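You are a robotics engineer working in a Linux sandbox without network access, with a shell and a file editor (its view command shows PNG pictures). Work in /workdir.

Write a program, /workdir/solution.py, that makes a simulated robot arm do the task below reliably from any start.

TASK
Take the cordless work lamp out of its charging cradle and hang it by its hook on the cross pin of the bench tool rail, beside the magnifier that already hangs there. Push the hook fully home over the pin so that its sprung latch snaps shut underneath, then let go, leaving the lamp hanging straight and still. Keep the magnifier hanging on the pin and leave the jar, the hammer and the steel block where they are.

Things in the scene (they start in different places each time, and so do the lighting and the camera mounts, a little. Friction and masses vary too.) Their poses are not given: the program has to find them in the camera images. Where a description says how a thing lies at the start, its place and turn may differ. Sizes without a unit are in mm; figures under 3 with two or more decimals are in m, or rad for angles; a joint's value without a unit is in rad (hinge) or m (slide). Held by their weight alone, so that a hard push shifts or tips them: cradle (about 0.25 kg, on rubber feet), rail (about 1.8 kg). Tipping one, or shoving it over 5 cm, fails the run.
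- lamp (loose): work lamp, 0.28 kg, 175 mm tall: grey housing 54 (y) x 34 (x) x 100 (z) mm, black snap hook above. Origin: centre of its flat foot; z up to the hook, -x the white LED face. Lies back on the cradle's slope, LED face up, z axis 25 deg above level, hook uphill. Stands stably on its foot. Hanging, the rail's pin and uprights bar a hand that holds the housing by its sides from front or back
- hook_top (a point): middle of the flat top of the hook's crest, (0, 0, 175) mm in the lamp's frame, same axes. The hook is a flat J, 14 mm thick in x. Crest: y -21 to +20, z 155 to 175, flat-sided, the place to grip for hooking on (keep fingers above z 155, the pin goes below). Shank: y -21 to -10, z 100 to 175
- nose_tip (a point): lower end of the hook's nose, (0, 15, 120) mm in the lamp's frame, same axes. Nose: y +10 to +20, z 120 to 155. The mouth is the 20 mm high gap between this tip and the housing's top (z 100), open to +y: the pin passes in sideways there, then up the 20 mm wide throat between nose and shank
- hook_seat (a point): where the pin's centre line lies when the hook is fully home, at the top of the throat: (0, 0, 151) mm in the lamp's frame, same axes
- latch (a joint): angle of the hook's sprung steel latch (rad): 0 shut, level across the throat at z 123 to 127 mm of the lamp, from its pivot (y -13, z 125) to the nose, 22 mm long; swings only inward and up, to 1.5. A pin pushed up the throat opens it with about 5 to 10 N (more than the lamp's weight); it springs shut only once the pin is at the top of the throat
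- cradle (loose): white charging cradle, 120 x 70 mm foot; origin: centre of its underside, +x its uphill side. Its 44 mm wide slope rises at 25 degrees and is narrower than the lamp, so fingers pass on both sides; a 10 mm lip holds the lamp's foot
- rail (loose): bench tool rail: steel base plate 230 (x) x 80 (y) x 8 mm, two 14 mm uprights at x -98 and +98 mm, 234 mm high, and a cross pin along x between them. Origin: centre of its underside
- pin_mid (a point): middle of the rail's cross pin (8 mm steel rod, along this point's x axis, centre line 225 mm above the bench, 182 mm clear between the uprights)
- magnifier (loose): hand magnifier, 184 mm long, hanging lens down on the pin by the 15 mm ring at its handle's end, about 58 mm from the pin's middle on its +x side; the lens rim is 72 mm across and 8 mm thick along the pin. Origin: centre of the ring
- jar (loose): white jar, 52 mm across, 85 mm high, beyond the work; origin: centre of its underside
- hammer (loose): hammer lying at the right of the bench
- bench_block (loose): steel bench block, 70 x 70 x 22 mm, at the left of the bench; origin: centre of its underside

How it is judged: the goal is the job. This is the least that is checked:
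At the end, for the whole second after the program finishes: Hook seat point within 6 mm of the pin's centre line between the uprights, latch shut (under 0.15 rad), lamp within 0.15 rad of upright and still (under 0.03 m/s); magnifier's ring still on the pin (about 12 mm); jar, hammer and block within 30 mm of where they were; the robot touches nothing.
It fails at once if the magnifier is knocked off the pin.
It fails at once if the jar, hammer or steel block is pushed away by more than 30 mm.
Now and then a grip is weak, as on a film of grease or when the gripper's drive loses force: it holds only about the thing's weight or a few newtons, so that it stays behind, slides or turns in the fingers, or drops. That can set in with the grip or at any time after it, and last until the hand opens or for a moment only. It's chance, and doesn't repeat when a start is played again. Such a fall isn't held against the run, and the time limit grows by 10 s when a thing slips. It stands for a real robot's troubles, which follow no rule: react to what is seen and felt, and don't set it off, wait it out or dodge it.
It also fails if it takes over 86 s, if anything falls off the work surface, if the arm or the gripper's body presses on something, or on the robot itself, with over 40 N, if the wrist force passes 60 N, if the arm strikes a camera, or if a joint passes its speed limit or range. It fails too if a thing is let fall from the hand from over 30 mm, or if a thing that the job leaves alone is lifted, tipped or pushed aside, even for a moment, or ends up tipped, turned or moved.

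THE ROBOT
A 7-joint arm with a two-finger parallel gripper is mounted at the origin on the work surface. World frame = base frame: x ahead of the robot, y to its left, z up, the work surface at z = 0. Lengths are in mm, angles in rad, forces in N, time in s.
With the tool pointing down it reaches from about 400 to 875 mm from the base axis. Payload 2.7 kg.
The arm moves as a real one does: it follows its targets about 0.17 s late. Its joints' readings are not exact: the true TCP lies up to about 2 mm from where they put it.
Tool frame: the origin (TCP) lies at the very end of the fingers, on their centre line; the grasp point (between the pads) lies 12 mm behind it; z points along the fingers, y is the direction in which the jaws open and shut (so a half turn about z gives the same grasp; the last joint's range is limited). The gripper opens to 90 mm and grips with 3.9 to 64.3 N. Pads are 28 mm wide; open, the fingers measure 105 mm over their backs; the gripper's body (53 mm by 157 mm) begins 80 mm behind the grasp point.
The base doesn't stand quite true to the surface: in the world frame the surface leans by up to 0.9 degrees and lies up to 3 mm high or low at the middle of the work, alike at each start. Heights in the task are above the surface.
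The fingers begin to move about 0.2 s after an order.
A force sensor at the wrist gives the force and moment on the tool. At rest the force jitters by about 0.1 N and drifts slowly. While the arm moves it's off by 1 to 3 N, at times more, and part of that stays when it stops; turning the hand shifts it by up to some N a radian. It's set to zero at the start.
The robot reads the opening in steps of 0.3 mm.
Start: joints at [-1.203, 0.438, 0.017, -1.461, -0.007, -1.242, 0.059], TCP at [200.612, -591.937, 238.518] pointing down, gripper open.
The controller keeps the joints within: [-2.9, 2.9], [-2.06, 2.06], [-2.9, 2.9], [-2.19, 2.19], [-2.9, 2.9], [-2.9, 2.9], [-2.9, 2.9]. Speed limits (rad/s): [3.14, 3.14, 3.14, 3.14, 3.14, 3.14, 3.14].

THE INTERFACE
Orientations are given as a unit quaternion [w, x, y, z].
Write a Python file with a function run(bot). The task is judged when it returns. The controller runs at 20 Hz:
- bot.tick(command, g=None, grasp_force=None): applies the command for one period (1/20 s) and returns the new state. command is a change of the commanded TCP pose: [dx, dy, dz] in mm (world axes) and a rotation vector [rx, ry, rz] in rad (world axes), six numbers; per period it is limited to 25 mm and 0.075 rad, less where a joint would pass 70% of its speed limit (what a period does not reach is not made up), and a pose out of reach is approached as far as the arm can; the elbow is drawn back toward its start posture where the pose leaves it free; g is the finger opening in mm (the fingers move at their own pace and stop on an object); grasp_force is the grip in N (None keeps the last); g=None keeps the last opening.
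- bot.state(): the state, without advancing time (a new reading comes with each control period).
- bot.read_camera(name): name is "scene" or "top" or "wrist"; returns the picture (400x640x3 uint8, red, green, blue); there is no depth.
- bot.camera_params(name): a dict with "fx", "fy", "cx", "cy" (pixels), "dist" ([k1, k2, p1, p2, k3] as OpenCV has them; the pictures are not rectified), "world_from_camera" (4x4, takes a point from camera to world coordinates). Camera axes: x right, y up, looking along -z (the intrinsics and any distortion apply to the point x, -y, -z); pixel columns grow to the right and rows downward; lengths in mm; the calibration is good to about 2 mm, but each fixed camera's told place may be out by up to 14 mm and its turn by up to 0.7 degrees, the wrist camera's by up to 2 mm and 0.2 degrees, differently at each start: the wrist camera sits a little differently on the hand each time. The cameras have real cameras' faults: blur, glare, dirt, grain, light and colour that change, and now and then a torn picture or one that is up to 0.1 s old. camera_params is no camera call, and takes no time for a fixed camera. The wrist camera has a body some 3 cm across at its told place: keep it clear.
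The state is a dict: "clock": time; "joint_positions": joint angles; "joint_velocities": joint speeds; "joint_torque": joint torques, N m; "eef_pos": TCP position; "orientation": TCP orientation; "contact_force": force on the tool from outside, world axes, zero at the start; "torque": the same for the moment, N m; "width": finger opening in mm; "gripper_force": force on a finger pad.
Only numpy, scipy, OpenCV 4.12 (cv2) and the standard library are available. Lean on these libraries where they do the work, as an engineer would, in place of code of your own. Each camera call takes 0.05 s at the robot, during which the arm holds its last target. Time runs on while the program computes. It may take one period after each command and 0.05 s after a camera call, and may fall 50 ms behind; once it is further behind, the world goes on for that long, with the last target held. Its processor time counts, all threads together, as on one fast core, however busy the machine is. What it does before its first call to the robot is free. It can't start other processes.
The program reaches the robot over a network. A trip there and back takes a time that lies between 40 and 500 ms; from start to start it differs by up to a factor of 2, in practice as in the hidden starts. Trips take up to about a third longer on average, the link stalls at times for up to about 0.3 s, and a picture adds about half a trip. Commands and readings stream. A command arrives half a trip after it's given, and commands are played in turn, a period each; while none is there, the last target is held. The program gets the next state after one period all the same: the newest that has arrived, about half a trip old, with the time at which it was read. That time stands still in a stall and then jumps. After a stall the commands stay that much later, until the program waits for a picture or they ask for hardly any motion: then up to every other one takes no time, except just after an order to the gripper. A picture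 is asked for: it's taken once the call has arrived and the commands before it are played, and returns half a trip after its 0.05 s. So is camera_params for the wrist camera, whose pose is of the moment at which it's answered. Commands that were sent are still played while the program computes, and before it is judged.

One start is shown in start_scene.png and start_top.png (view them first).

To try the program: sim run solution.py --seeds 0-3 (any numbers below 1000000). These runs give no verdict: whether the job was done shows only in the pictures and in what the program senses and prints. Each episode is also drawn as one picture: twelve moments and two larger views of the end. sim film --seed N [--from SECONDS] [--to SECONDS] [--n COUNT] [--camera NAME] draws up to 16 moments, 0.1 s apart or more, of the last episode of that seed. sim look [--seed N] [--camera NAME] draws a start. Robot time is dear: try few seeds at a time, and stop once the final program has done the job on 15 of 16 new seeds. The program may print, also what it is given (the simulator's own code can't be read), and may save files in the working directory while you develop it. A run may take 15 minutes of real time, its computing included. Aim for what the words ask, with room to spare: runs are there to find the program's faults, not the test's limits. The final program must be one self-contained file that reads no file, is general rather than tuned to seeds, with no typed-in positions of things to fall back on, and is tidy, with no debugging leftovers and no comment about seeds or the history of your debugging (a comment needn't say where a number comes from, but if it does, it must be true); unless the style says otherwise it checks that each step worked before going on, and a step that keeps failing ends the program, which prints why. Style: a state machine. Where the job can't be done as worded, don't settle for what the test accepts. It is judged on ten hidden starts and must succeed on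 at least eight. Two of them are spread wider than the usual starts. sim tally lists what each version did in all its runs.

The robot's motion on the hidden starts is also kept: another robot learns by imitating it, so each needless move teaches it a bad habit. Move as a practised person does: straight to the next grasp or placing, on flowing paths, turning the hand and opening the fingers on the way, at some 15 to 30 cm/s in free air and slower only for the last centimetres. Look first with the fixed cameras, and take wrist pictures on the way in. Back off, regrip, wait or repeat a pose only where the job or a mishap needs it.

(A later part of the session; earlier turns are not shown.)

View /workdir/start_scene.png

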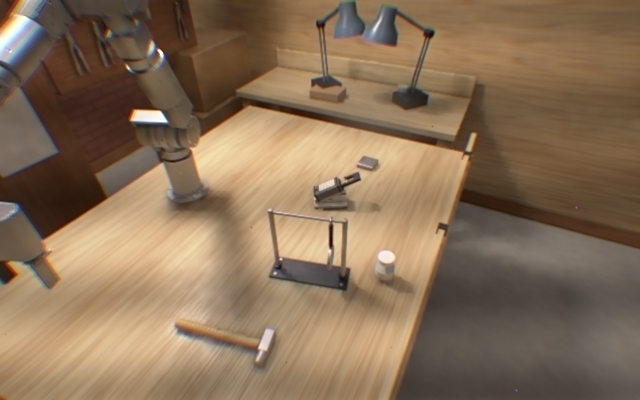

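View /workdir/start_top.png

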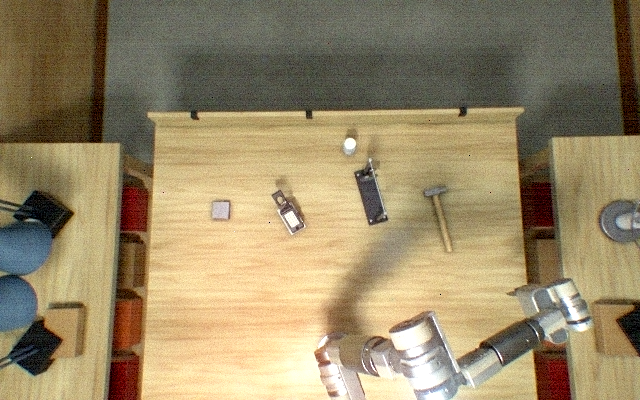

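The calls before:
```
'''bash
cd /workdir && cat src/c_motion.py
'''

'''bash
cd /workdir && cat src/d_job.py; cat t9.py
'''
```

```text
# ---------------------------------------------------------------- reach and room

PERIOD = 0.05
FREE_SPEED, TURN_RATE, JOINT_RATE = 270.0, 1.2, 1.6
FREE_BLEND = 0.65       # seconds over which a free move starts, turns and stops
LIGHT_GRIP = 12.0
SHOULDER_HEIGHT, UPPER_ARM, FOREARM, WRIST_TO_TCP = 258.8, 499.3, 434.2, 331.7
DOWN = turn(x=np.pi)


def to_coords(poses):
    """Hand poses as (x, y, z, yaw, tilt x, tilt y); yaw never wraps through the wrist's limit."""
    poses = np.asarray(poses).reshape(-1, 4, 4)
    place, across, fingers = poses[:, :3, 3], poses[:, :3, 0], poses[:, :3, 2]
    tilt = unit(np.cross(-UP, fingers)) * np.arccos(np.clip(-fingers[:, 2:], -1, 1))
    outward = heading(place.T)
    yaw = outward + wrap(heading(Rotation.from_rotvec(-tilt).apply(across.copy()).T) - outward)
    return np.c_[place, yaw, tilt[:, :2]]


def at(pose):
    return to_coords(pose)[0]


def to_poses(coords):
    poses = np.tile(np.eye(4), (len(coords), 1, 1))
    tilt = Rotation.from_rotvec(np.c_[coords[:, 4:], np.zeros(len(coords))])
    poses[:, :3, :3] = (tilt * Rotation.from_rotvec(coords[:, 3:4] * UP)).as_matrix() @ DOWN[:3, :3]
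    poses[:, :3, 3] = coords[:, :3]
    return poses


def effort(a, b):
    """A measure, about in seconds, of the move between two sets of coords."""
    step = b - a
    return np.hypot(np.linalg.norm(step[..., :3], axis=-1) / FREE_SPEED,
                    np.linalg.norm(step[..., 3:], axis=-1) / TURN_RATE)


def arm_posture(poses):
    """Shoulder-to-wrist span and the joints 1, 5, 6 and 7, roughly, with the elbow kept up."""
    poses = np.asarray(poses).reshape(-1, 4, 4)
    wrist = poses[:, :3, 3] - WRIST_TO_TCP * poses[:, :3, 2] - SHOULDER_HEIGHT * UP
    span, q1 = np.linalg.norm(wrist, axis=1), heading(wrist.T)
    bend = np.arccos(np.clip((span ** 2 + FOREARM ** 2 - UPPER_ARM ** 2) / (2 * span * FOREARM), -1, 1))
    forearm = Rotation.from_euler("ZY", np.c_[q1, np.arccos(wrist[:, 2] / span) + bend]).as_matrix()
    M = forearm.transpose(0, 2, 1) @ poses[:, :3, :3]
    return (span, q1, np.arctan2(M[:, 1, 2], M[:, 0, 2]), np.arccos(np.clip(M[:, 2, 2], -1, 1)),
            np.arctan2(-M[:, 2, 1], M[:, 2, 0]))


def strain(poses):
    """Cost of nearing the arm's limits; inf beyond them."""
    span, _, q5, q6, q7 = arm_posture(poses)
    slack = np.min([(span - 445) / 50, (915 - span) / 50, (2.0 - np.abs(q5)) / 0.4,
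                    (q6 - 0.35) / 0.35, (2.4 - q6) / 0.3, (2.65 - np.abs(q7)) / 0.4], 0)
    return np.where(slack > 0, 1.5 * np.maximum(1 - slack, 0) ** 2, np.inf)


def balls(xs, ys, zs, radius):
    return [(*p, radius) for p in itertools.product(xs, ys, zs)]


def hand_balls(opening):
    """The fingers, gripper body, camera and wrist as balls in the tool frame."""
    finger = opening / 2 + 4
    return np.array(balls((-9, 9), (-finger, finger), (-5, -20, -35, -50, -65, -80), 6)
                    + balls((-19, 19), np.linspace(-71, 71, 7), (-100,), 8)
                    + balls((0,), (-54, -18, 18, 54), (-122, -165), 30)
                    + balls((76,), (0,), (-180,), 26) + balls((45,), (0,), (-185,), 22)
                    + balls((0,), (0,), (-215, -260), 45) + balls((0,), (0,), (-330,), 80))


def lamp_balls(grasp):
    """The held lamp as balls in the tool frame."""
    lamp = np.array(balls((-9, 9), (-19, 0, 19), (8, 36, 64, 92), 9) + balls((0,), (-13, 13), (120, 143, 166), 9))
    return np.c_[apply(inverse(grasp), lamp[:, :3]), lamp[:, 3]]


def boxes(*extents):
    return np.array(extents, float).transpose(2, 0, 1)


BENCH_BOXES = boxes(((-2000, 2000), (-2000, 2000), (-500, 0)))
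BARE_RAIL_BOXES = boxes(*[(p.x, p.y, p.z) for p in RAIL_PARTS])
RAIL_BOXES = boxes(*[(p.x, p.y, p.z) for p in RAIL_PARTS],
                   ((48, 68), (-37, 37), (40, 120)), ((48, 68), (-14, 14), (120, 236)))     # the magnifier
CRADLE_BOXES = boxes(((-6, 118), (-35, 35), (0, 14)), ((-6, 50), (-22, 22), (0, 40)),
                     ((50, 120), (-22, 22), (0, 68)))
JAR_BOXES = boxes(((-32, 32), (-32, 32), (0, 88)))
LAMP_BOXES = boxes(((-18, 18), (-27, 27), (0, 100)), ((-7, 7), (-21, 21), (100, 175)))


def clearance(poses, body, obstacles):
    """Least gap, for each hand pose, between the body's balls and the (pose, boxes) obstacles."""
    poses = np.asarray(poses).reshape(-1, 4, 4)
    centres = body[:, :3] @ poses[:, :3, :3].transpose(0, 2, 1) + poses[:, None, :3, 3]
    gap = np.full(centres.shape[:2], np.inf)
    for pose, (lows, highs) in obstacles:
        local = apply(inverse(pose), centres)
        for low, high in zip(lows, highs):
            outside = local - np.clip(local, low, high)
            gap = np.minimum(gap, np.sqrt(np.einsum("ijk,ijk->ij", outside, outside)))
    return (gap - body[:, 3]).min(1)


def crowding(gap, wanted):
    """Cost of having less room than wanted; inf for none."""
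    return np.where(gap > 1, 4 * np.maximum(1 - gap / wanted, 0) ** 2, np.inf)


def trajectory(start, legs, blend):
    """Coords for each period along (coords, speed) legs, with the corners and ends rounded."""
    knots, times = [start], [0.0]
    for goal, speed in legs:
        step = goal - knots[-1]
        times.append(times[-1] + max(np.linalg.norm(step[:3]) / speed, np.linalg.norm(step[3:]) / TURN_RATE, 1e-3))
        knots.append(goal)
    window = np.hanning(round(blend / PERIOD) + 2)[1:-1]
    clock = np.arange(-len(window) + 1, np.ceil(times[-1] / PERIOD) + len(window)) * PERIOD
    return np.stack([np.convolve(np.interp(clock, times, column), window / window.sum(), "valid")
                     for column in np.array(knots).T], 1)[1:]


def within_joint_rate(path):
    """The same path, slowed where a joint would run so fast that the controller cuts the command."""
    joints = np.array(arm_posture(to_poses(path))[1:])
    haste = np.clip(np.abs(wrap(np.diff(joints))).max(0) / (JOINT_RATE * PERIOD), 1, 4)
    clock = np.r_[0, np.cumsum(ndimage.uniform_filter1d(ndimage.maximum_filter1d(haste, 5), 5))]
    ticks = np.linspace(0, clock[-1], round(clock[-1]) + 1)
    return np.stack([np.interp(ticks, clock, column) for column in path.T], 1)


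def route(start, goal, body, obstacles, wanted, escape):
    """The via coords of the least detour, up or along `escape`, that keeps the wanted room."""
    ends = clearance(to_poses(np.array([start, goal])), body, obstacles)
    detours = sorted(itertools.product((0, 15, 30, 50, 75, 105, 140, 190), (0, 40, 90, 150)),
                     key=lambda d: d[0] + 1.5 * d[1])
    options = []
    for (rise, aside), (early, late) in itertools.product(detours, ((0.3, 0.7), (0.02, 0.7), (0.3, 0.98))):
        vias = [start + share * (goal - start) + np.r_[rise * UP + aside * escape, 0, 0, 0]
                for share in (early, late)]
        path = trajectory(start, [(c, FREE_SPEED) for c in (*vias, goal)], FREE_BLEND)[::2]
        from_ends = np.linalg.norm(path[:, None, :3] - [start[:3], goal[:3]], axis=2)
        needed = np.minimum(wanted, (ends - 2 + 0.1 * from_ends).min(1))
        spare = (clearance(to_poses(path), body, obstacles) - needed).min()
        if spare >= 0:
            return vias
        options.append((spare, vias))
    return max(options, key=first)[1]


# ---------------------------------------------------------------- the robot

class Mishap(Exception):
    """Something was felt on the way that ends the present step."""


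class Robot:
    """Streams paths to the arm, watches the hand and takes pictures."""

    def __init__(self, bot):
        self.bot = bot
        self.state = bot.state()
        self.target = self.hand
        self.opening, self.squeeze = None, None
        self.held_width = None
        self.trail = deque([self.hand], 12)     # the hand's last poses
        self.lens = bot.camera_params("wrist")
        self.mount = inverse(self.hand) @ np.array(self.lens["world_from_camera"])

    @property
    def hand(self):
        T = shift(*self.state["eef_pos"])
        T[:3, :3] = Rotation.from_quat(np.roll(self.state["orientation"], -1)).as_matrix()
        return T

    @property
    def force(self):
        return np.array(self.state["contact_force"])

    @property
    def coords(self):
        return at(self.target)

    def tick(self, pose=None):
        pose = self.target if pose is None else pose
        command = np.r_[pose[:3, 3] - self.target[:3, 3], rotation_between(self.target, pose)]
        self.state = self.bot.tick(command, g=self.opening, grasp_force=self.squeeze)
        self.target = pose
        self.trail.append(self.hand)

    def check_grip(self):
        if self.held_width is not None and self.state["width"] < self.held_width - 6:
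            raise Mishap("the lamp slipped out of the fingers")

    def wait(self, seconds, until=lambda: False):
        for _ in range(round(seconds / PERIOD)):
            if until():
                return True
            self.tick()
        return until()

    def move(self, legs, blend=FREE_BLEND, until=lambda: False, bump=22.0):
        """Follow (coords, speed) legs; True if `until` cut the move short."""
        resting = self.force
        for pose in to_poses(within_joint_rate(trajectory(self.coords, legs, blend))):
            self.tick(pose)
            self.check_grip()
            if until():
                return True
            if np.linalg.norm(self.force - resting) > bump:
                self.ease_off()
                raise Mishap("the hand met something")
        return False

    def ease_off(self):
        """Take the target back to where the hand was last seen, so that it stops pressing."""
        for pose in to_poses(trajectory(self.coords, [(at(self.hand), FREE_SPEED)], 0.1)):
            self.tick(pose)

    def lower(self, legs, within, blend):
        """Move until, within this distance of the end, something bears what the hand holds."""
        recent = deque([self.force[2]], 6)

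        def borne():
            recent.append(self.force[2])
            if np.linalg.norm(self.hand[:3, 3] - legs[-1][0][:3]) > within:
                return False
            self.squeeze = LIGHT_GRIP       # lets the lamp settle flat, and limits the push
            return recent[-1] - min(recent) > 4.5 or self.state["width"] < 6

        if not self.move(legs, blend, borne, 30):
            self.wait(0.4, borne)
        self.ease_off()

    def grip(self, width, squeeze):
        """Close the fingers; True if they hold something of this width."""
        self.opening, self.squeeze = 0.0, squeeze
        self.wait(2.5, lambda: self.state["gripper_force"] > 0.6 * squeeze or self.state["width"] < width - 5)
        held = abs(self.state["width"] - width) < 4
        self.held_width = width if held else None
        return held

    def let_go(self, opening):
        width = self.state["width"]
        self.opening, self.held_width = opening, None
        self.wait(1.5, lambda: self.state["width"] > min(width + 3, opening - 2))

    def fixed_view(self, name):
        view = View(self.bot.read_camera(name), self.bot.camera_params(name))
        self.state = self.bot.state()
        return view

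    def wrist_view(self):
        """A picture from the free hand, once it has caught up with its target."""
        self.wait(0.3)
        image = self.bot.read_camera("wrist")
        self.state = self.bot.state()
        self.check_grip()
        if effort(at(self.hand), self.coords) > 0.021:
            self.target = self.hand     # the controller has dropped a part of the way
        view = View(image, self.lens, self.hand @ self.mount)
        view.last_row = 341
        inner = self.state["width"] / 2 - 2.5
        fingers = boxes(*[((-15, 15), y, (-95, 1)) for y in ((inner, inner + 14), (-inner - 14, -inner))])
        view.blockers.append((self.hand, *fingers))
        return view
```

```text
# ---------------------------------------------------------------- the job

PIN = np.array([0.0, 0.0, 225.0])                   # in the rail's frame
# Where the pin lies in the lamp's frame on the way in: beside the hook, in its mouth, and home.
BESIDE, MOUTH, SEAT = np.array([[0, 70, 110.0], [0, 2, 110.0], [0, 0, 151.0]])
# The push, as (y, z, speed) from the seat: up the nose's side of the throat, where the latch is lightest.
PUSH = ((2.5, -12, 45), (1, -4, 30), (0.5, 5, 13))
IN_CRADLE = shift(z=37) @ turn(y=rad(65))
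LYING = [shift(z=height) @ turn(y=np.pi / 2) @ turn(z=roll)
         for height, roll in ((17, 0), (18, np.pi), (27, np.pi / 2), (27, -np.pi / 2))]
CREST_WIDTH, CREST_OPENING = 14.0, 36.0
HOUSING_GRIP, CREST_GRIP, FIRM_GRIP = 22.0, 40.0, 55.0
GOOD_FIT = 0.5                                      # share of a model's edges found in a picture

# The tool's pose in the lamp's frame before the jaws close, and after they have squared the lamp.
Grasp = namedtuple("Grasp", "entry pose width cost")


def side_grasps(widths, heights, slants):
    """Grasps across the lamp, the hand slanted by so many degrees from the hook's direction."""
    grasps = []
    for (side, width), height, slant, depth, flip, skew in itertools.product(
            widths.items(), heights, slants, (12, 4), (0, np.pi), (0, -15, 15)):
        pose = shift(z=height) @ turn(y=-rad(slant)) @ DOWN @ shift(z=depth) @ turn(z=flip)
        grasps.append(Grasp(turn(z=rad(side + skew)) @ pose, turn(z=rad(side)) @ pose, width,
                            0.4 * (depth < 12) + 2.0 * (skew != 0) + 1.0 * (height > 100)))
    return grasps


HOUSING_WIDTHS, HOOK_WIDTHS = {0: 54.0, 90: 35.0, 180: 54.0, 270: 35.0}, {0: 41.0, 180: 41.0}
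STANDING_GRASPS = side_grasps(HOUSING_WIDTHS, [70], range(35, 76, 10))
MOVING_GRASPS = (side_grasps(HOUSING_WIDTHS, [25, 50, 80], range(30, 151, 15))
                 + side_grasps(HOOK_WIDTHS, [155], range(45, 136, 15)))
# The fingertips stay above the throat. The first grasp has the camera on the mouth's side.
CREST_GRASPS = [shift(z=159) @ turn(z=yaw) @ DOWN for yaw in (np.pi / 2, -np.pi / 2)]


class GiveUp(Exception):
    """The job cannot go on."""


def centred(seen, planned):
    """The grasp once the jaws have squared the lamp and drawn it to their middle."""
    error = inverse(planned) @ seen
    swing = Rotation.from_matrix(error[:3, :3]).as_rotvec()[1]
    return planned @ shift(error[0, 3], 0, error[2, 3]) @ turn(y=swing)


class Job:
    """The state machine: each state is a method that returns the next one."""

    def __init__(self, bot):
        self.robot = Robot(bot)
        self.lamp = self.rail = None                    # poses in the world
        self.cradle = self.jar = None
        self.rail_flip = None                           # turns the rail's +x to the magnifier's side
        self.grasp = None                               # the tool's pose in the held lamp's frame
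        self.hunch = None                               # where to look next for a lost lamp
        self.latched = False                            # the latch was felt to snap, the hook to seat
        self.side = None                                # the side of the rail it is hooked on from
        self.clutter = None                             # how cluttered each bench cell is
        self.depart = []                                # legs that start the next move

    def run(self):
        state, visits = self.survey, Counter()
        try:
            while state:
                name = state.__name__
                visits[name] += 1
                if visits[name] > 5:
                    raise GiveUp(f"{name} keeps failing")
                self.say(name)
                try:
                    state = state()
                except Mishap as mishap:
                    self.say(mishap)
                    state = self.recover
        except GiveUp as reason:
            self.say(f"giving up: {reason}")

    def say(self, message):
        print(f"{self.robot.state['clock']:5.1f} s  {message}")

    # ---- geometry

    def obstacles(self):
        """The (pose, boxes) to keep clear of, the cradle first."""
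        things = [(self.cradle, CRADLE_BOXES), (self.jar, JAR_BOXES), (self.rail @ self.rail_flip, RAIL_BOXES)]
        return [thing for thing in things if thing[0] is not None]

    def side_of(self, pose):
        return 1 if (inverse(self.rail) @ pose)[1, 3] > 0 else -1

    def on_pin(self, pin_in_lamp, side):
        """The upright lamp, mouth toward the rail from this side, with the pin at this point of it."""
        return self.rail @ shift(*PIN) @ turn(z=np.pi if side > 0 else 0) @ shift(*-pin_in_lamp)

    def pin_in(self, lamp):
        """Where the pin's centre line crosses the plane of the hook, in the lamp's frame."""
        rail = inverse(lamp) @ self.rail
        middle, along = apply(rail, PIN), rail[:3, 0]
        return middle - along * middle[0] / along[0] if abs(along[0]) > 0.7 else np.full(3, np.inf)

    def is_hooked(self, lamp):
        _, y, z = self.pin_in(lamp)
        return abs(y) < 14 and 112 < z < 160

    def way_to(self, goal, opening, room, lamp_in_way=False):
        """Legs for the pending departure and then a way to the goal that keeps this much room."""
        robot, legs, self.depart = self.robot, self.depart, []
        body, obstacles = hand_balls(opening), self.obstacles()
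        if robot.held_width is not None:
            body = np.vstack([body, lamp_balls(self.grasp)])
        if lamp_in_way:
            obstacles.append((self.lamp, LAMP_BOXES))
        start = legs[-1][0] if legs else robot.coords
        vias = route(start, at(goal), body, obstacles, room, self.side_of(goal) * self.rail[:3, 1])
        return legs + [(coords, FREE_SPEED) for coords in (*vias, at(goal))]

    # ---- choices

    def crest_costs(self, lamps, sides):
        """For standing lamps: the coords of both crest grasps, and the cost of hanging from each."""
        coords, costs = [], []
        for grasp, poor_view in zip(CREST_GRASPS, (0.0, 2.0)):
            ends = np.array([self.on_pin(BESIDE, side) @ grasp for side in (-1, 1)])
            end = (np.asarray(sides) > 0).astype(int)
            coords.append(to_coords(lamps @ grasp))
            costs.append(poor_view + strain(lamps @ grasp) + strain(ends)[end]
                         + effort(coords[-1], to_coords(ends)[end]))
        return np.array(coords), np.array(costs)

    def choose_crest_grasp(self, hooked):
        """The better of the two grasps on the crest, or None if neither can be taken."""
        coords, costs = self.crest_costs(self.lamp[None], [self.side if hooked else self.side_of(self.lamp)])
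        costs = costs[:, 0] + effort(self.robot.coords, coords[:, 0])
        for i, grasp in enumerate(CREST_GRASPS):
            way = [shift(z=up) @ self.lamp @ grasp for up in (0, 20, 45)]
            if not hooked:
                costs[i] += crowding(clearance(way, hand_balls(CREST_OPENING), self.obstacles()).min(), 10)
        return CREST_GRASPS[costs.argmin()] if np.isfinite(costs.min()) else None

    def best_spot(self, grasp, width, start, rest, distances, onward):
        """The best (cost, pose) for putting down the held lamp in a resting pose beside the rail.

        `onward(spots, sides)` gives the cost of going on from each.
        """
        grid = np.array(list(itertools.product(range(-160, 81, 30), np.r_[distances, -np.array(distances)],
                                               rad(np.arange(-180, 180, 30)))))
        places = apply(self.rail, np.c_[grid[:, :2], np.zeros(len(grid))])
        spots = np.tile(np.eye(4), (len(grid), 1, 1))
        spots[:, :3, :3] = Rotation.from_rotvec((grid[:, 2:] + heading(self.rail[:3, 0])) * UP).as_matrix()
        spots[:, :2, 3] = places[:, :2]
        spots = spots @ shift(*-apply(rest, LAMP.centre)[:2]) @ rest
        hands = spots @ grasp
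        cells = [(places[:, 0] - WORK_X[0]) / 10, (places[:, 1] - WORK_Y[0]) / 10]
        costs = (effort(start, to_coords(hands)) + strain(hands) + onward(spots, grid[:, 1])
                 + 4 * (grid[:, 1] * self.side_of(self.lamp) < 0)
                 + 4 * ndimage.map_coordinates(self.clutter, cells, order=1, cval=1.0))
        best = np.argsort(costs)[:120]
        body = np.vstack([hand_balls(width + 26), lamp_balls(grasp)])
        costs = costs[best] + crowding(clearance(hands[best], body, self.obstacles()), 45)
        return costs.min(), spots[best[costs.argmin()]]

    def standing_spot(self, grasp, width, start):
        """Where to stand the lamp so that it is quickly taken by the crest and hung."""
        def onward(spots, sides):
            crests, costs = self.crest_costs(spots, sides)
            return (effort(to_coords(spots @ grasp), crests) + costs).min(0)

        return self.best_spot(grasp, width, start, np.eye(4), (125, 150, 180, 220), onward)

    def lying_spot(self, grasp, width, start):
        """Where to lay the lamp so that it can be taken from the hook's end and stood up."""
        rest = max(LYING, key=lambda pose: pose[2, :3] @ self.lamp[2, :3])
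        regrip = min((g.pose for g in side_grasps(HOUSING_WIDTHS, [70], [55])), key=lambda g: (rest @ g)[2, 2])

        def onward(spots, _):
            hands = spots @ regrip
            room = clearance(hands, hand_balls(74)[::3], self.obstacles())
            return np.minimum(strain(hands), strain(hands @ turn(z=np.pi))) + crowding(room, 50)

        return self.best_spot(grasp, width, start, rest, (150, 190, 230), onward)

    def choose_side_grasp(self, grasps, find_spot):
        """The grasp that makes for the least work from here on, or None if none can be taken."""
        entries = np.array([grasp.entry for grasp in grasps])
        hands = self.lamp @ entries
        costs = effort(self.robot.coords, to_coords(hands)) + strain(hands) + [grasp.cost for grasp in grasps]
        costs[(hands[:, 2, 2] > -0.25) | (np.abs(hands[:, 2, 1]) > 0.6)] = np.inf   # fingers down, jaws level
        for width in {grasp.width for grasp in grasps}:
            some = np.isfinite(costs) & [grasp.width == width for grasp in grasps]
            body = hand_balls(width + 20)
            to_cradle, *to_others = (np.minimum(clearance(hands[some], body, [thing]),
                                                clearance(hands[some] @ shift(z=-45), body, [thing]))
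                                     for thing in self.obstacles())
            to_bench = clearance(hands[some], body, [(np.eye(4), BENCH_BOXES)])
            to_lamp = clearance(entries[some], body[body[:, 2] < -90], [(np.eye(4), LAMP_BOXES)])
            costs[some] += (crowding(np.min(to_others, 0), 20) + np.minimum(crowding(to_cradle, 8), 6)
                            + crowding(to_bench, 5) + crowding(to_lamp, 4))
        options = [(costs[i] + find_spot(grasps[i].pose, grasps[i].width, at(hands[i]))[0], grasps[i])
                   for i in np.argsort(costs)[:6] if np.isfinite(costs[i])]
        cost, grasp = min(options, key=first, default=(np.inf, None))
        return grasp if np.isfinite(cost) else None

    # ---- looking

    def look(self, find):
        """Apply find(view) -> (support, pose) to a wrist picture, and to another if that one is poor."""
        for _ in range(2):
            support, pose = find(self.robot.wrist_view())
            if support > GOOD_FIT:
                return pose
        return None

    def find_jar(self, views):
        """The most striking other thing beyond the work, or None."""
        beyond = max(self.rail[0, 3], apply(self.lamp, LAMP.centre)[0]) + 50
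        known = [(self.rail, RAIL_BOXES), (self.lamp, LAMP_BOXES)]
        for x, y in likely_places(clutter_map(views, 45), 15, 12):
            if x > beyond and abs(y) < 330 and clearance(shift(x, y, 45), np.zeros((1, 4)), known)[0] > 55:
                return shift(x, y)
        return None

    def fit_held_crest(self, view):
        """The lamp held by its crest; it may have swung a little and slid down between the pads.

        If the picture does not show it clearly, it is taken to sit as it was gripped.
        """
        expected, fits = self.robot.hand @ inverse(self.grasp), []
        for slide in (0, 4, 8, 12):
            poses = [expected @ shift(z=167 - slide) @ turn(x=swing) @ shift(z=-167)
                     for swing in rad(np.linspace(-2.4, 2.4, 7))]
            score, pose = max(slide_match(view, LAMP, poses, 4, 8, expected[:3, :3].T), key=first)
            support, pose = fit_pose(view, LAMP, pose, [1.5, 1.5, 0.5, 0.01, 0.01, 0.01], (2, 2))
            fits.append(((score + support) / 2 - 0.015 * (slide > 0), pose))
        support, pose = max(fits, key=first)
        return pose if support > GOOD_FIT - 0.05 else expected

    def fit_on_pin(self, view):
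        """The lamp hanging on the pin, anywhere from on its latch to fully home."""
        view.blockers.append((self.rail, *BARE_RAIL_BOXES))
        along = self.rail[:3, 0] * (inverse(self.rail) @ self.lamp)[0, 3]
        poses = [shift(*along) @ self.on_pin(np.array([0, 0, z]), self.side) for z in range(151, 118, -4)]
        poses = leaders(slide_match(view, ROUGH_LAMP, poses, 5, 5), 4)
        fit = max((fit_pose(view, LAMP, pose, [3, 3, 3, 0.04, 0.04, 0.04]) for pose in poses), key=first)
        view.blockers.pop()
        return fit

    def fit_rail(self, view):
        guess = on_bench(*self.rail[:2, 3], heading(self.rail[:3, 0]))
        return locate(view, ROUGH_RAIL, RAIL, guess, 36, rad([-6, -3, 0, 3, 6]), [10, 10, 3, 0.01, 0.01, 0.1])

    def fit_fallen(self, wrist, scene, near):
        """The lamp in any resting pose. If the wrist camera does not confirm it, the best guess."""
        views, rail = [wrist, scene], (self.rail, *BARE_RAIL_BOXES)
        for view in views:
            view.doubt = 0.4
            view.erase(RAIL, self.rail, 7)
        wrist.blockers.append(rail)
        places = likely_places(clutter_map(views, 25), 20, 8)
        places = sorted(places, key=lambda p: np.linalg.norm(p - near[:2]))[:5]
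        wrist.blockers.pop()
        found = search(views, ROUGH_LAMP, places, [np.eye(4), IN_CRADLE, *LYING], rad(np.arange(-180, 180, 15)), 0.38)
        wrist.blockers.append(rail)
        support, lamp = max((self.fit_resting(wrist, pose, 16, [0.0]) for _, pose in found[:5]), key=first)
        return support, lamp if support > GOOD_FIT else found[0][1]

    def fit_resting(self, view, guess, reach, spins):
        """The lamp resting about as guessed, or propped up on something."""
        support, lamp = locate(view, ROUGH_LAMP, LAMP, guess, reach, spins, [10, 10, 3, 0.02, 0.02, 0.1])
        if self.grasp is None:      # not touched yet
            return support, lamp
        askew_support, askew = fit_pose(view, LAMP, lamp, [10, 10, 8, 0.2, 0.2, 0.2], (9, 7, 5, 4, 3, 2, 2))
        propped = clearance(lamp, lamp_balls(np.eye(4)), self.obstacles())[0] < 12
        if askew_support > support + (0.04 if propped else 0.2):
            support, lamp = askew_support, askew
        # Distance is what a picture tells least well: keep the lamp from lying under the bench.
        sunk = max(-apply(lamp, LAMP.point)[:, 2].min(), 0)
        sight = view.pose[:3, 3] - apply(lamp, LAMP.centre)
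        return support, shift(*sight * sunk / sight[2]) @ lamp

    def face_lamp(self, view):
        """Turn the lamp's pose round if its LEDs are on the other face; False if that cannot be seen."""
        leds = shows_leds(view, self.lamp)
        if leds is not None and leds != (apply(inverse(self.lamp), view.pose[:3, 3])[0] < 0):
            self.lamp = fit_pose(view, LAMP, self.lamp @ turn(z=np.pi), [5, 5, 5, 0.1, 0.1, 0.1])[1]
        return leds is not None

    # ---- states

    def survey(self):
        """Find the rail and the lamp with the fixed cameras."""
        views = [self.robot.fixed_view(name) for name in ("scene", "top")]
        low = clutter_map(views, 8)
        score, self.rail = search(views, ROUGH_RAIL, likely_places(low, 35, 4), [np.eye(4)],
                                  rad(np.arange(-90, 90, 10)))[0]
        if score < 0.2:
            return self.survey
        flips = [np.eye(4), turn(z=np.pi)]
        scores = [s for s, _ in slide_match(views[0], RAIL_WITH_MAGNIFIER, [self.rail @ f for f in flips], 30, 12)]
        self.rail_flip = flips[np.argmax(scores)]
        places = [p for p in likely_places(clutter_map(views, 55), 25, 7)
                  if np.any(np.abs(apply(inverse(self.rail), [*p, 0])[:2]) > [130, 70])]
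        score, self.lamp = search(views, ROUGH_LAMP, places, [IN_CRADLE], rad(np.arange(-180, 180, 15)))[0]
        if score < 0.2:
            return self.survey
        self.cradle = self.lamp @ inverse(IN_CRADLE)
        self.jar = self.find_jar(views)
        clutter = ndimage.maximum_filter(ndimage.gaussian_filter(np.sqrt((low + 0.01).prod(0)), 1.5), 10)
        self.clutter = clutter / clutter.max()
        return self.approach_lamp

    def approach_lamp(self):
        """Come over the lamp, the hand already turned to it, and see exactly how it lies."""
        grasp = self.choose_side_grasp(STANDING_GRASPS, self.standing_spot)
        yaw = at(self.lamp @ grasp.pose)[3] if grasp else self.robot.coords[3]
        x, y, z = apply(self.lamp, LAMP.centre)
        self.robot.move(self.way_to(on_bench(x, y, yaw, z + 115) @ DOWN, 90, 30, lamp_in_way=True))
        lamp = self.look(lambda view: self.fit_resting(view, self.lamp, 40, rad([-15, -7, 0, 7, 15])))
        if lamp is None:
            return self.find_lamp
        if self.grasp is None:
            self.cradle = lamp @ inverse(IN_CRADLE)
        self.lamp = lamp
        return self.take_lamp

    def take_lamp(self):
        """Grip the lamp by its housing: so that it can be stood up if possible, else to move it."""
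        robot = self.robot
        grasp, then = self.choose_side_grasp(STANDING_GRASPS, self.standing_spot), self.stand_lamp
        if grasp is None:
            grasp, then = self.choose_side_grasp(MOVING_GRASPS, self.lying_spot), self.move_lamp_clear
        if grasp is None:
            raise GiveUp("the hand cannot get at the lamp where it lies")
        hand = self.lamp @ grasp.entry
        robot.opening = grasp.width + 20
        legs = self.way_to(hand @ shift(z=-45), robot.opening, 8, lamp_in_way=True)
        robot.move([*legs, (at(hand @ shift(z=-10)), 170), (at(hand), 90)])
        if not robot.grip(grasp.width, FIRM_GRIP if grasp.width in HOOK_WIDTHS.values() else HOUSING_GRIP):
            raise Mishap("the fingers missed the housing")
        self.grasp = centred(inverse(self.lamp) @ robot.hand, grasp.pose)
        self.depart = [(at(shift(z=28) @ robot.target), 100)]
        return then

    def stand_lamp(self):
        """Turn the lamp upright on the way to a spot by the rail, and stand it there."""
        self.put_down(self.standing_spot)
        return self.take_crest

    def move_lamp_clear(self):
        """Lay a lamp that has fallen awkwardly where the hand has room."""
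        self.put_down(self.lying_spot)
        return self.approach_lamp

    def put_down(self, find_spot):
        """Carry the lamp to its spot, lower it until the bench bears it, and let go."""
        robot = self.robot
        width = robot.held_width
        cost, spot = find_spot(self.grasp, width, robot.coords)
        if not np.isfinite(cost):
            raise Mishap("there is nowhere to put the lamp as it is held")
        hand = spot @ self.grasp
        legs = self.way_to(shift(z=28) @ hand, width, 15)
        robot.lower([*legs, (at(shift(z=5) @ hand), 80), (at(shift(z=-7) @ hand), 15)], 17, FREE_BLEND)
        self.lamp = shift(z=np.clip(robot.hand[2, 3] - hand[2, 3], -5, 5) / 2) @ spot
        robot.let_go(width + 26)
        self.depart = [(at(robot.target @ shift(z=-40)), 150)]

    def take_crest(self):
        """Look at the upright lamp from just above, and grip the flat sides of its crest."""
        robot = self.robot
        hooked = self.is_hooked(self.lamp)
        grasp = self.choose_crest_grasp(hooked)
        if grasp is None:
            return self.take_lamp
        if not hooked:
            self.side = self.side_of(self.lamp)
            robot.move(self.way_to(shift(z=42) @ self.lamp @ grasp, robot.opening, 10, lamp_in_way=True))
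            robot.opening = CREST_OPENING
            lamp = self.look(lambda view: locate(view, ROUGH_LAMP, LAMP, self.lamp, 20, rad([-8, -4, 0, 4, 8]),
                                                 [5, 5, 1, 0.012, 0.012, 0.1]))
            if lamp is None:
                return self.find_lamp
            self.lamp = lamp
        hand = self.lamp @ grasp
        robot.opening = CREST_OPENING
        robot.move([(at(hand @ shift(z=-28)), 200), (at(hand @ shift(z=-10)), 130), (at(hand), 60)], 0.35)
        if not robot.grip(CREST_WIDTH, CREST_GRIP):
            raise Mishap("the fingers missed the crest")
        self.grasp = centred(inverse(self.lamp) @ robot.hand, grasp)
        if hooked:
            return self.push_home
        self.depart = [(at(shift(z=15) @ robot.target), 100)]
        return self.carry_to_pin

    def carry_to_pin(self):
        """Bring the hook's mouth beside the pin, and see both in one picture."""
        robot = self.robot
        robot.move(self.way_to(self.on_pin(BESIDE, self.side) @ self.grasp, CREST_WIDTH, 20))

        def fit_both(view):
            self.lamp = self.fit_held_crest(view)
            view.blockers.append((self.lamp, *LAMP_BOXES))
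            return self.fit_rail(view)

        rail = self.look(fit_both)
        if rail is None:
            raise Mishap("the rail is not seen clearly")
        self.rail, self.grasp = rail, inverse(self.lamp) @ robot.hand
        if self.pin_in(self.lamp)[1] > BESIDE[1] + 28:      # the pin is at the picture's edge
            return self.carry_to_pin
        self.depart = [(self.pin_at(MOUTH + [0, 34, 0]), 110), (self.pin_at(MOUTH), 60)]
        return self.push_home

    def pin_at(self, pin_in_lamp):
        """The hand's coords that put the pin at this point of the held lamp."""
        return at(self.on_pin(pin_in_lamp, self.side) @ self.grasp)

    def push_home(self):
        """Pass the pin through the mouth and push the hook down, past the latch, onto its seat."""
        robot, legs, self.depart = self.robot, self.depart, []
        resting, felt = robot.force[2], []

        def stopped():
            """Note the pin's depth and the push; True at a stop that is firmer than the latch."""
            felt.append((self.pin_in(robot.hand @ inverse(self.grasp))[2], robot.force[2] - resting))
            return felt[-1][1] > (9 if felt[-1][0] > 146 else 18)

        entering, start = bool(legs), self.pin_in(self.lamp)[2]
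        legs += [(self.pin_at(SEAT + [0, y, z]), speed) for y, z, speed in PUSH if z > 0 or SEAT[2] + z > start]
        firm = robot.move(legs, 0.25, stopped, 40) or robot.wait(0.5, stopped)
        robot.ease_off()
        depth, push = np.array(felt).T
        latch = push[(depth > 112) & (depth < 142)].max(initial=0)
        snapped = latch > 3 and push[depth > 138].min(initial=np.inf) < 2.5
        self.say(f"latch {latch:.1f} N, {'snap' if snapped else 'no snap'} felt, "
                 f"{'stop' if firm else 'no stop'} at {depth[-1]:.1f} mm")
        self.lamp = robot.hand @ inverse(self.grasp)
        self.latched = snapped and firm and depth[-1] > SEAT[2] - 5
        if entering and (latch < 2.5 or depth[-1] < 122):
            self.say("the pin has missed the throat")
            way_out = [(self.pin_at(MOUTH), 25), (self.pin_at(MOUTH + [0, 34, 0]), 60)]
            if robot.move(way_out, 0.25, lambda: robot.force[2] < resting - 5, 40):
                raise Mishap("the hook is caught on the pin")
            return self.carry_to_pin
        return self.release

    def release(self):
        """Let go, rise clear and see how the lamp hangs."""
        robot = self.robot
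        robot.let_go(CREST_OPENING)
        rise = 55 if self.latched else 85       # a hook that rests on its latch stands higher
        robot.move([(at(shift(z=15) @ robot.target), 90), (at(shift(z=rise) @ robot.target), 180)], 0.45)
        lamp = self.look(self.fit_on_pin)
        if lamp is None and self.latched:
            self.say("the pictures are poor, but the lamp was felt to latch")
            return None
        if lamp is None or not self.is_hooked(lamp):
            return self.find_lamp
        self.lamp = lamp
        return self.judge_hanging()

    def judge_hanging(self):
        """Finish if the hook is home, else take it again for another push."""
        gap = np.linalg.norm(self.pin_in(self.lamp) - SEAT)
        self.say(f"the lamp hangs {gap:.1f} mm from its seat and leans {lean(self.lamp):.2f} rad")
        return None if gap < (10 if self.latched else 5) else self.take_crest

    def recover(self):
        """Put down whatever is still between the fingers, and open them."""
        robot = self.robot
        self.depart = []
        if robot.held_width is not None:
            self.lamp = robot.trail[0] @ inverse(self.grasp)
        robot.held_width = None
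        robot.wait(0.5)
        if robot.opening == 0 and robot.state["width"] > 6:
            room = apply(robot.target, hand_balls(60)[:, :3])[:, 2].min() - 12
            robot.lower([(at(shift(z=-max(room, 0)) @ robot.target), 20)], np.inf, 0.3)
        robot.let_go(min(robot.state["width"] + 24, 90))
        self.depart = [(at(robot.target @ shift(z=-40)), 120)]
        return self.find_lamp

    def find_lamp(self):
        """Look down on where the lamp was last, and find it in whatever way it has come to rest."""
        robot = self.robot
        self.latched = False
        last = apply(self.lamp, LAMP.centre) if self.hunch is None else self.hunch
        self.hunch = None
        if clearance(robot.target, hand_balls(90), self.obstacles())[0] > 15:
            robot.opening = 90.0
        above = on_bench(*last[:2], robot.coords[3], 310) @ DOWN @ shift(x=-25)
        robot.move(self.way_to(above, robot.opening or 90, 15))
        wrist = robot.wrist_view()
        wrist.doubt = 0.4
        support, rail = self.fit_rail(wrist)
        if support > GOOD_FIT + 0.1:
            self.rail = rail
        if self.side and np.linalg.norm((last - apply(self.rail, PIN))[:2]) < 60:
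            support, lamp = self.fit_on_pin(wrist)
            if support > GOOD_FIT and self.is_hooked(lamp):
                self.lamp = lamp
                return self.judge_hanging()
        support, lamp = self.fit_fallen(wrist, robot.fixed_view("scene"), last)
        if support <= GOOD_FIT:
            self.hunch = apply(lamp, LAMP.centre)
            return self.find_lamp
        before, self.lamp = self.lamp, lamp
        if self.face_lamp(wrist):
            return self.resume()
        lamp = min(lamp, lamp @ turn(z=np.pi), key=lambda pose: angle_between(pose, before))
        if angle_between(lamp, before) > 0.5:
            return self.check_facing
        self.lamp = lamp        # it has not toppled, so it faces as it did
        return self.resume()

    def check_facing(self):
        """Look at one of the lamp's broad faces, to tell which way the hook's mouth opens."""
        robot = self.robot
        across = unit(self.lamp[:3, 0] * [1, 1, 0])
        across *= 1 if across @ robot.hand[:3, 0] > 0 else -1
        eye = apply(self.lamp, [0, 0, 50]) + 170 * across
        robot.move([(at(shift(*(eye - (robot.target @ robot.mount)[:3, 3])[:2]) @ robot.target), FREE_SPEED)])
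        view = robot.wrist_view()
        support, self.lamp = locate(view, ROUGH_LAMP, LAMP, self.lamp, 10, [0.0], [5, 5, 3, 0.05, 0.05, 0.05])
        if support > GOOD_FIT - 0.15 and self.face_lamp(view):
            return self.resume()
        return self.check_facing

    def resume(self):
        """The state in which to go on with a lamp that has been found again."""
        return self.take_crest if lean(self.lamp) < 0.2 else self.take_lamp


def run(bot):
    Job(bot).run()
from show import *
from solution import *
import time
class RB: pass
def job(d,R):
    j=Job.__new__(Job);j.robot=RB();j.robot.hand=d['hand'];j.grasp=d['grasp'];j.rail=d['rail'];j.lamp=d['lamp'];j.cradle=R['cradle'];j.jar=shift(2000);j.rail_flip=np.eye(4);return j
if __name__=='__main__':
  I=[]
  for t in sys.argv[1:]:
    R=load(t);V=R['views'];g0=None
    for i,d in enumerate(V):
        if d['last_row']>390: continue
        j=job(d,R);v=mkview(d);v.blockers=v.blockers[:1];t0=time.process_time()
        if 0:
            if t=='b_93636' and g0 is not None: j.grasp=g0
            g0=d['grasp'];e=d['hand']@inverse(j.grasp)
            s,T=j.fit_held_housing(v);print(t,'held',round(s,2),desc(inverse(e)@T),round(time.process_time()-t0,2),end=' | ')
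            I.append(draw(v,[(LAMP,T)],None,1)[:350,70:570])
            for sw,sl in((10,0),(0,15),(8,22)):
                j.grasp=g0@shift(z=-12)@turn(y=rad(sw))@shift(z=12);j.grasp=shift(z=-sl)@j.grasp
                s,T2=j.fit_held_housing(v);print(round(s,2),round(angle_between(T,T2),2),np.linalg.norm((T-T2)[:3,3]).round(),end='; ')
            print()
        if d['name']=='find_lamp' and i+1<len(V) and V[i+1]['last_row']>390:
            v.doubt=.4;s,rail=j.fit_rail(v)
            if s>.6:j.rail=rail
            s2,T=j.fit_fallen(v,mkview(V[i+1]),apply(d['lamp'],LAMP.centre));print(t,'fallen rail',round(s,2),round(s2,2),desc(T),shows_leds(v,T),round(time.process_time()-t0,2))
            I.append(draw(v,[(LAMP,T)],(500,350),1.5))
  cv2.imwrite('a.png',tile(I,4))
```

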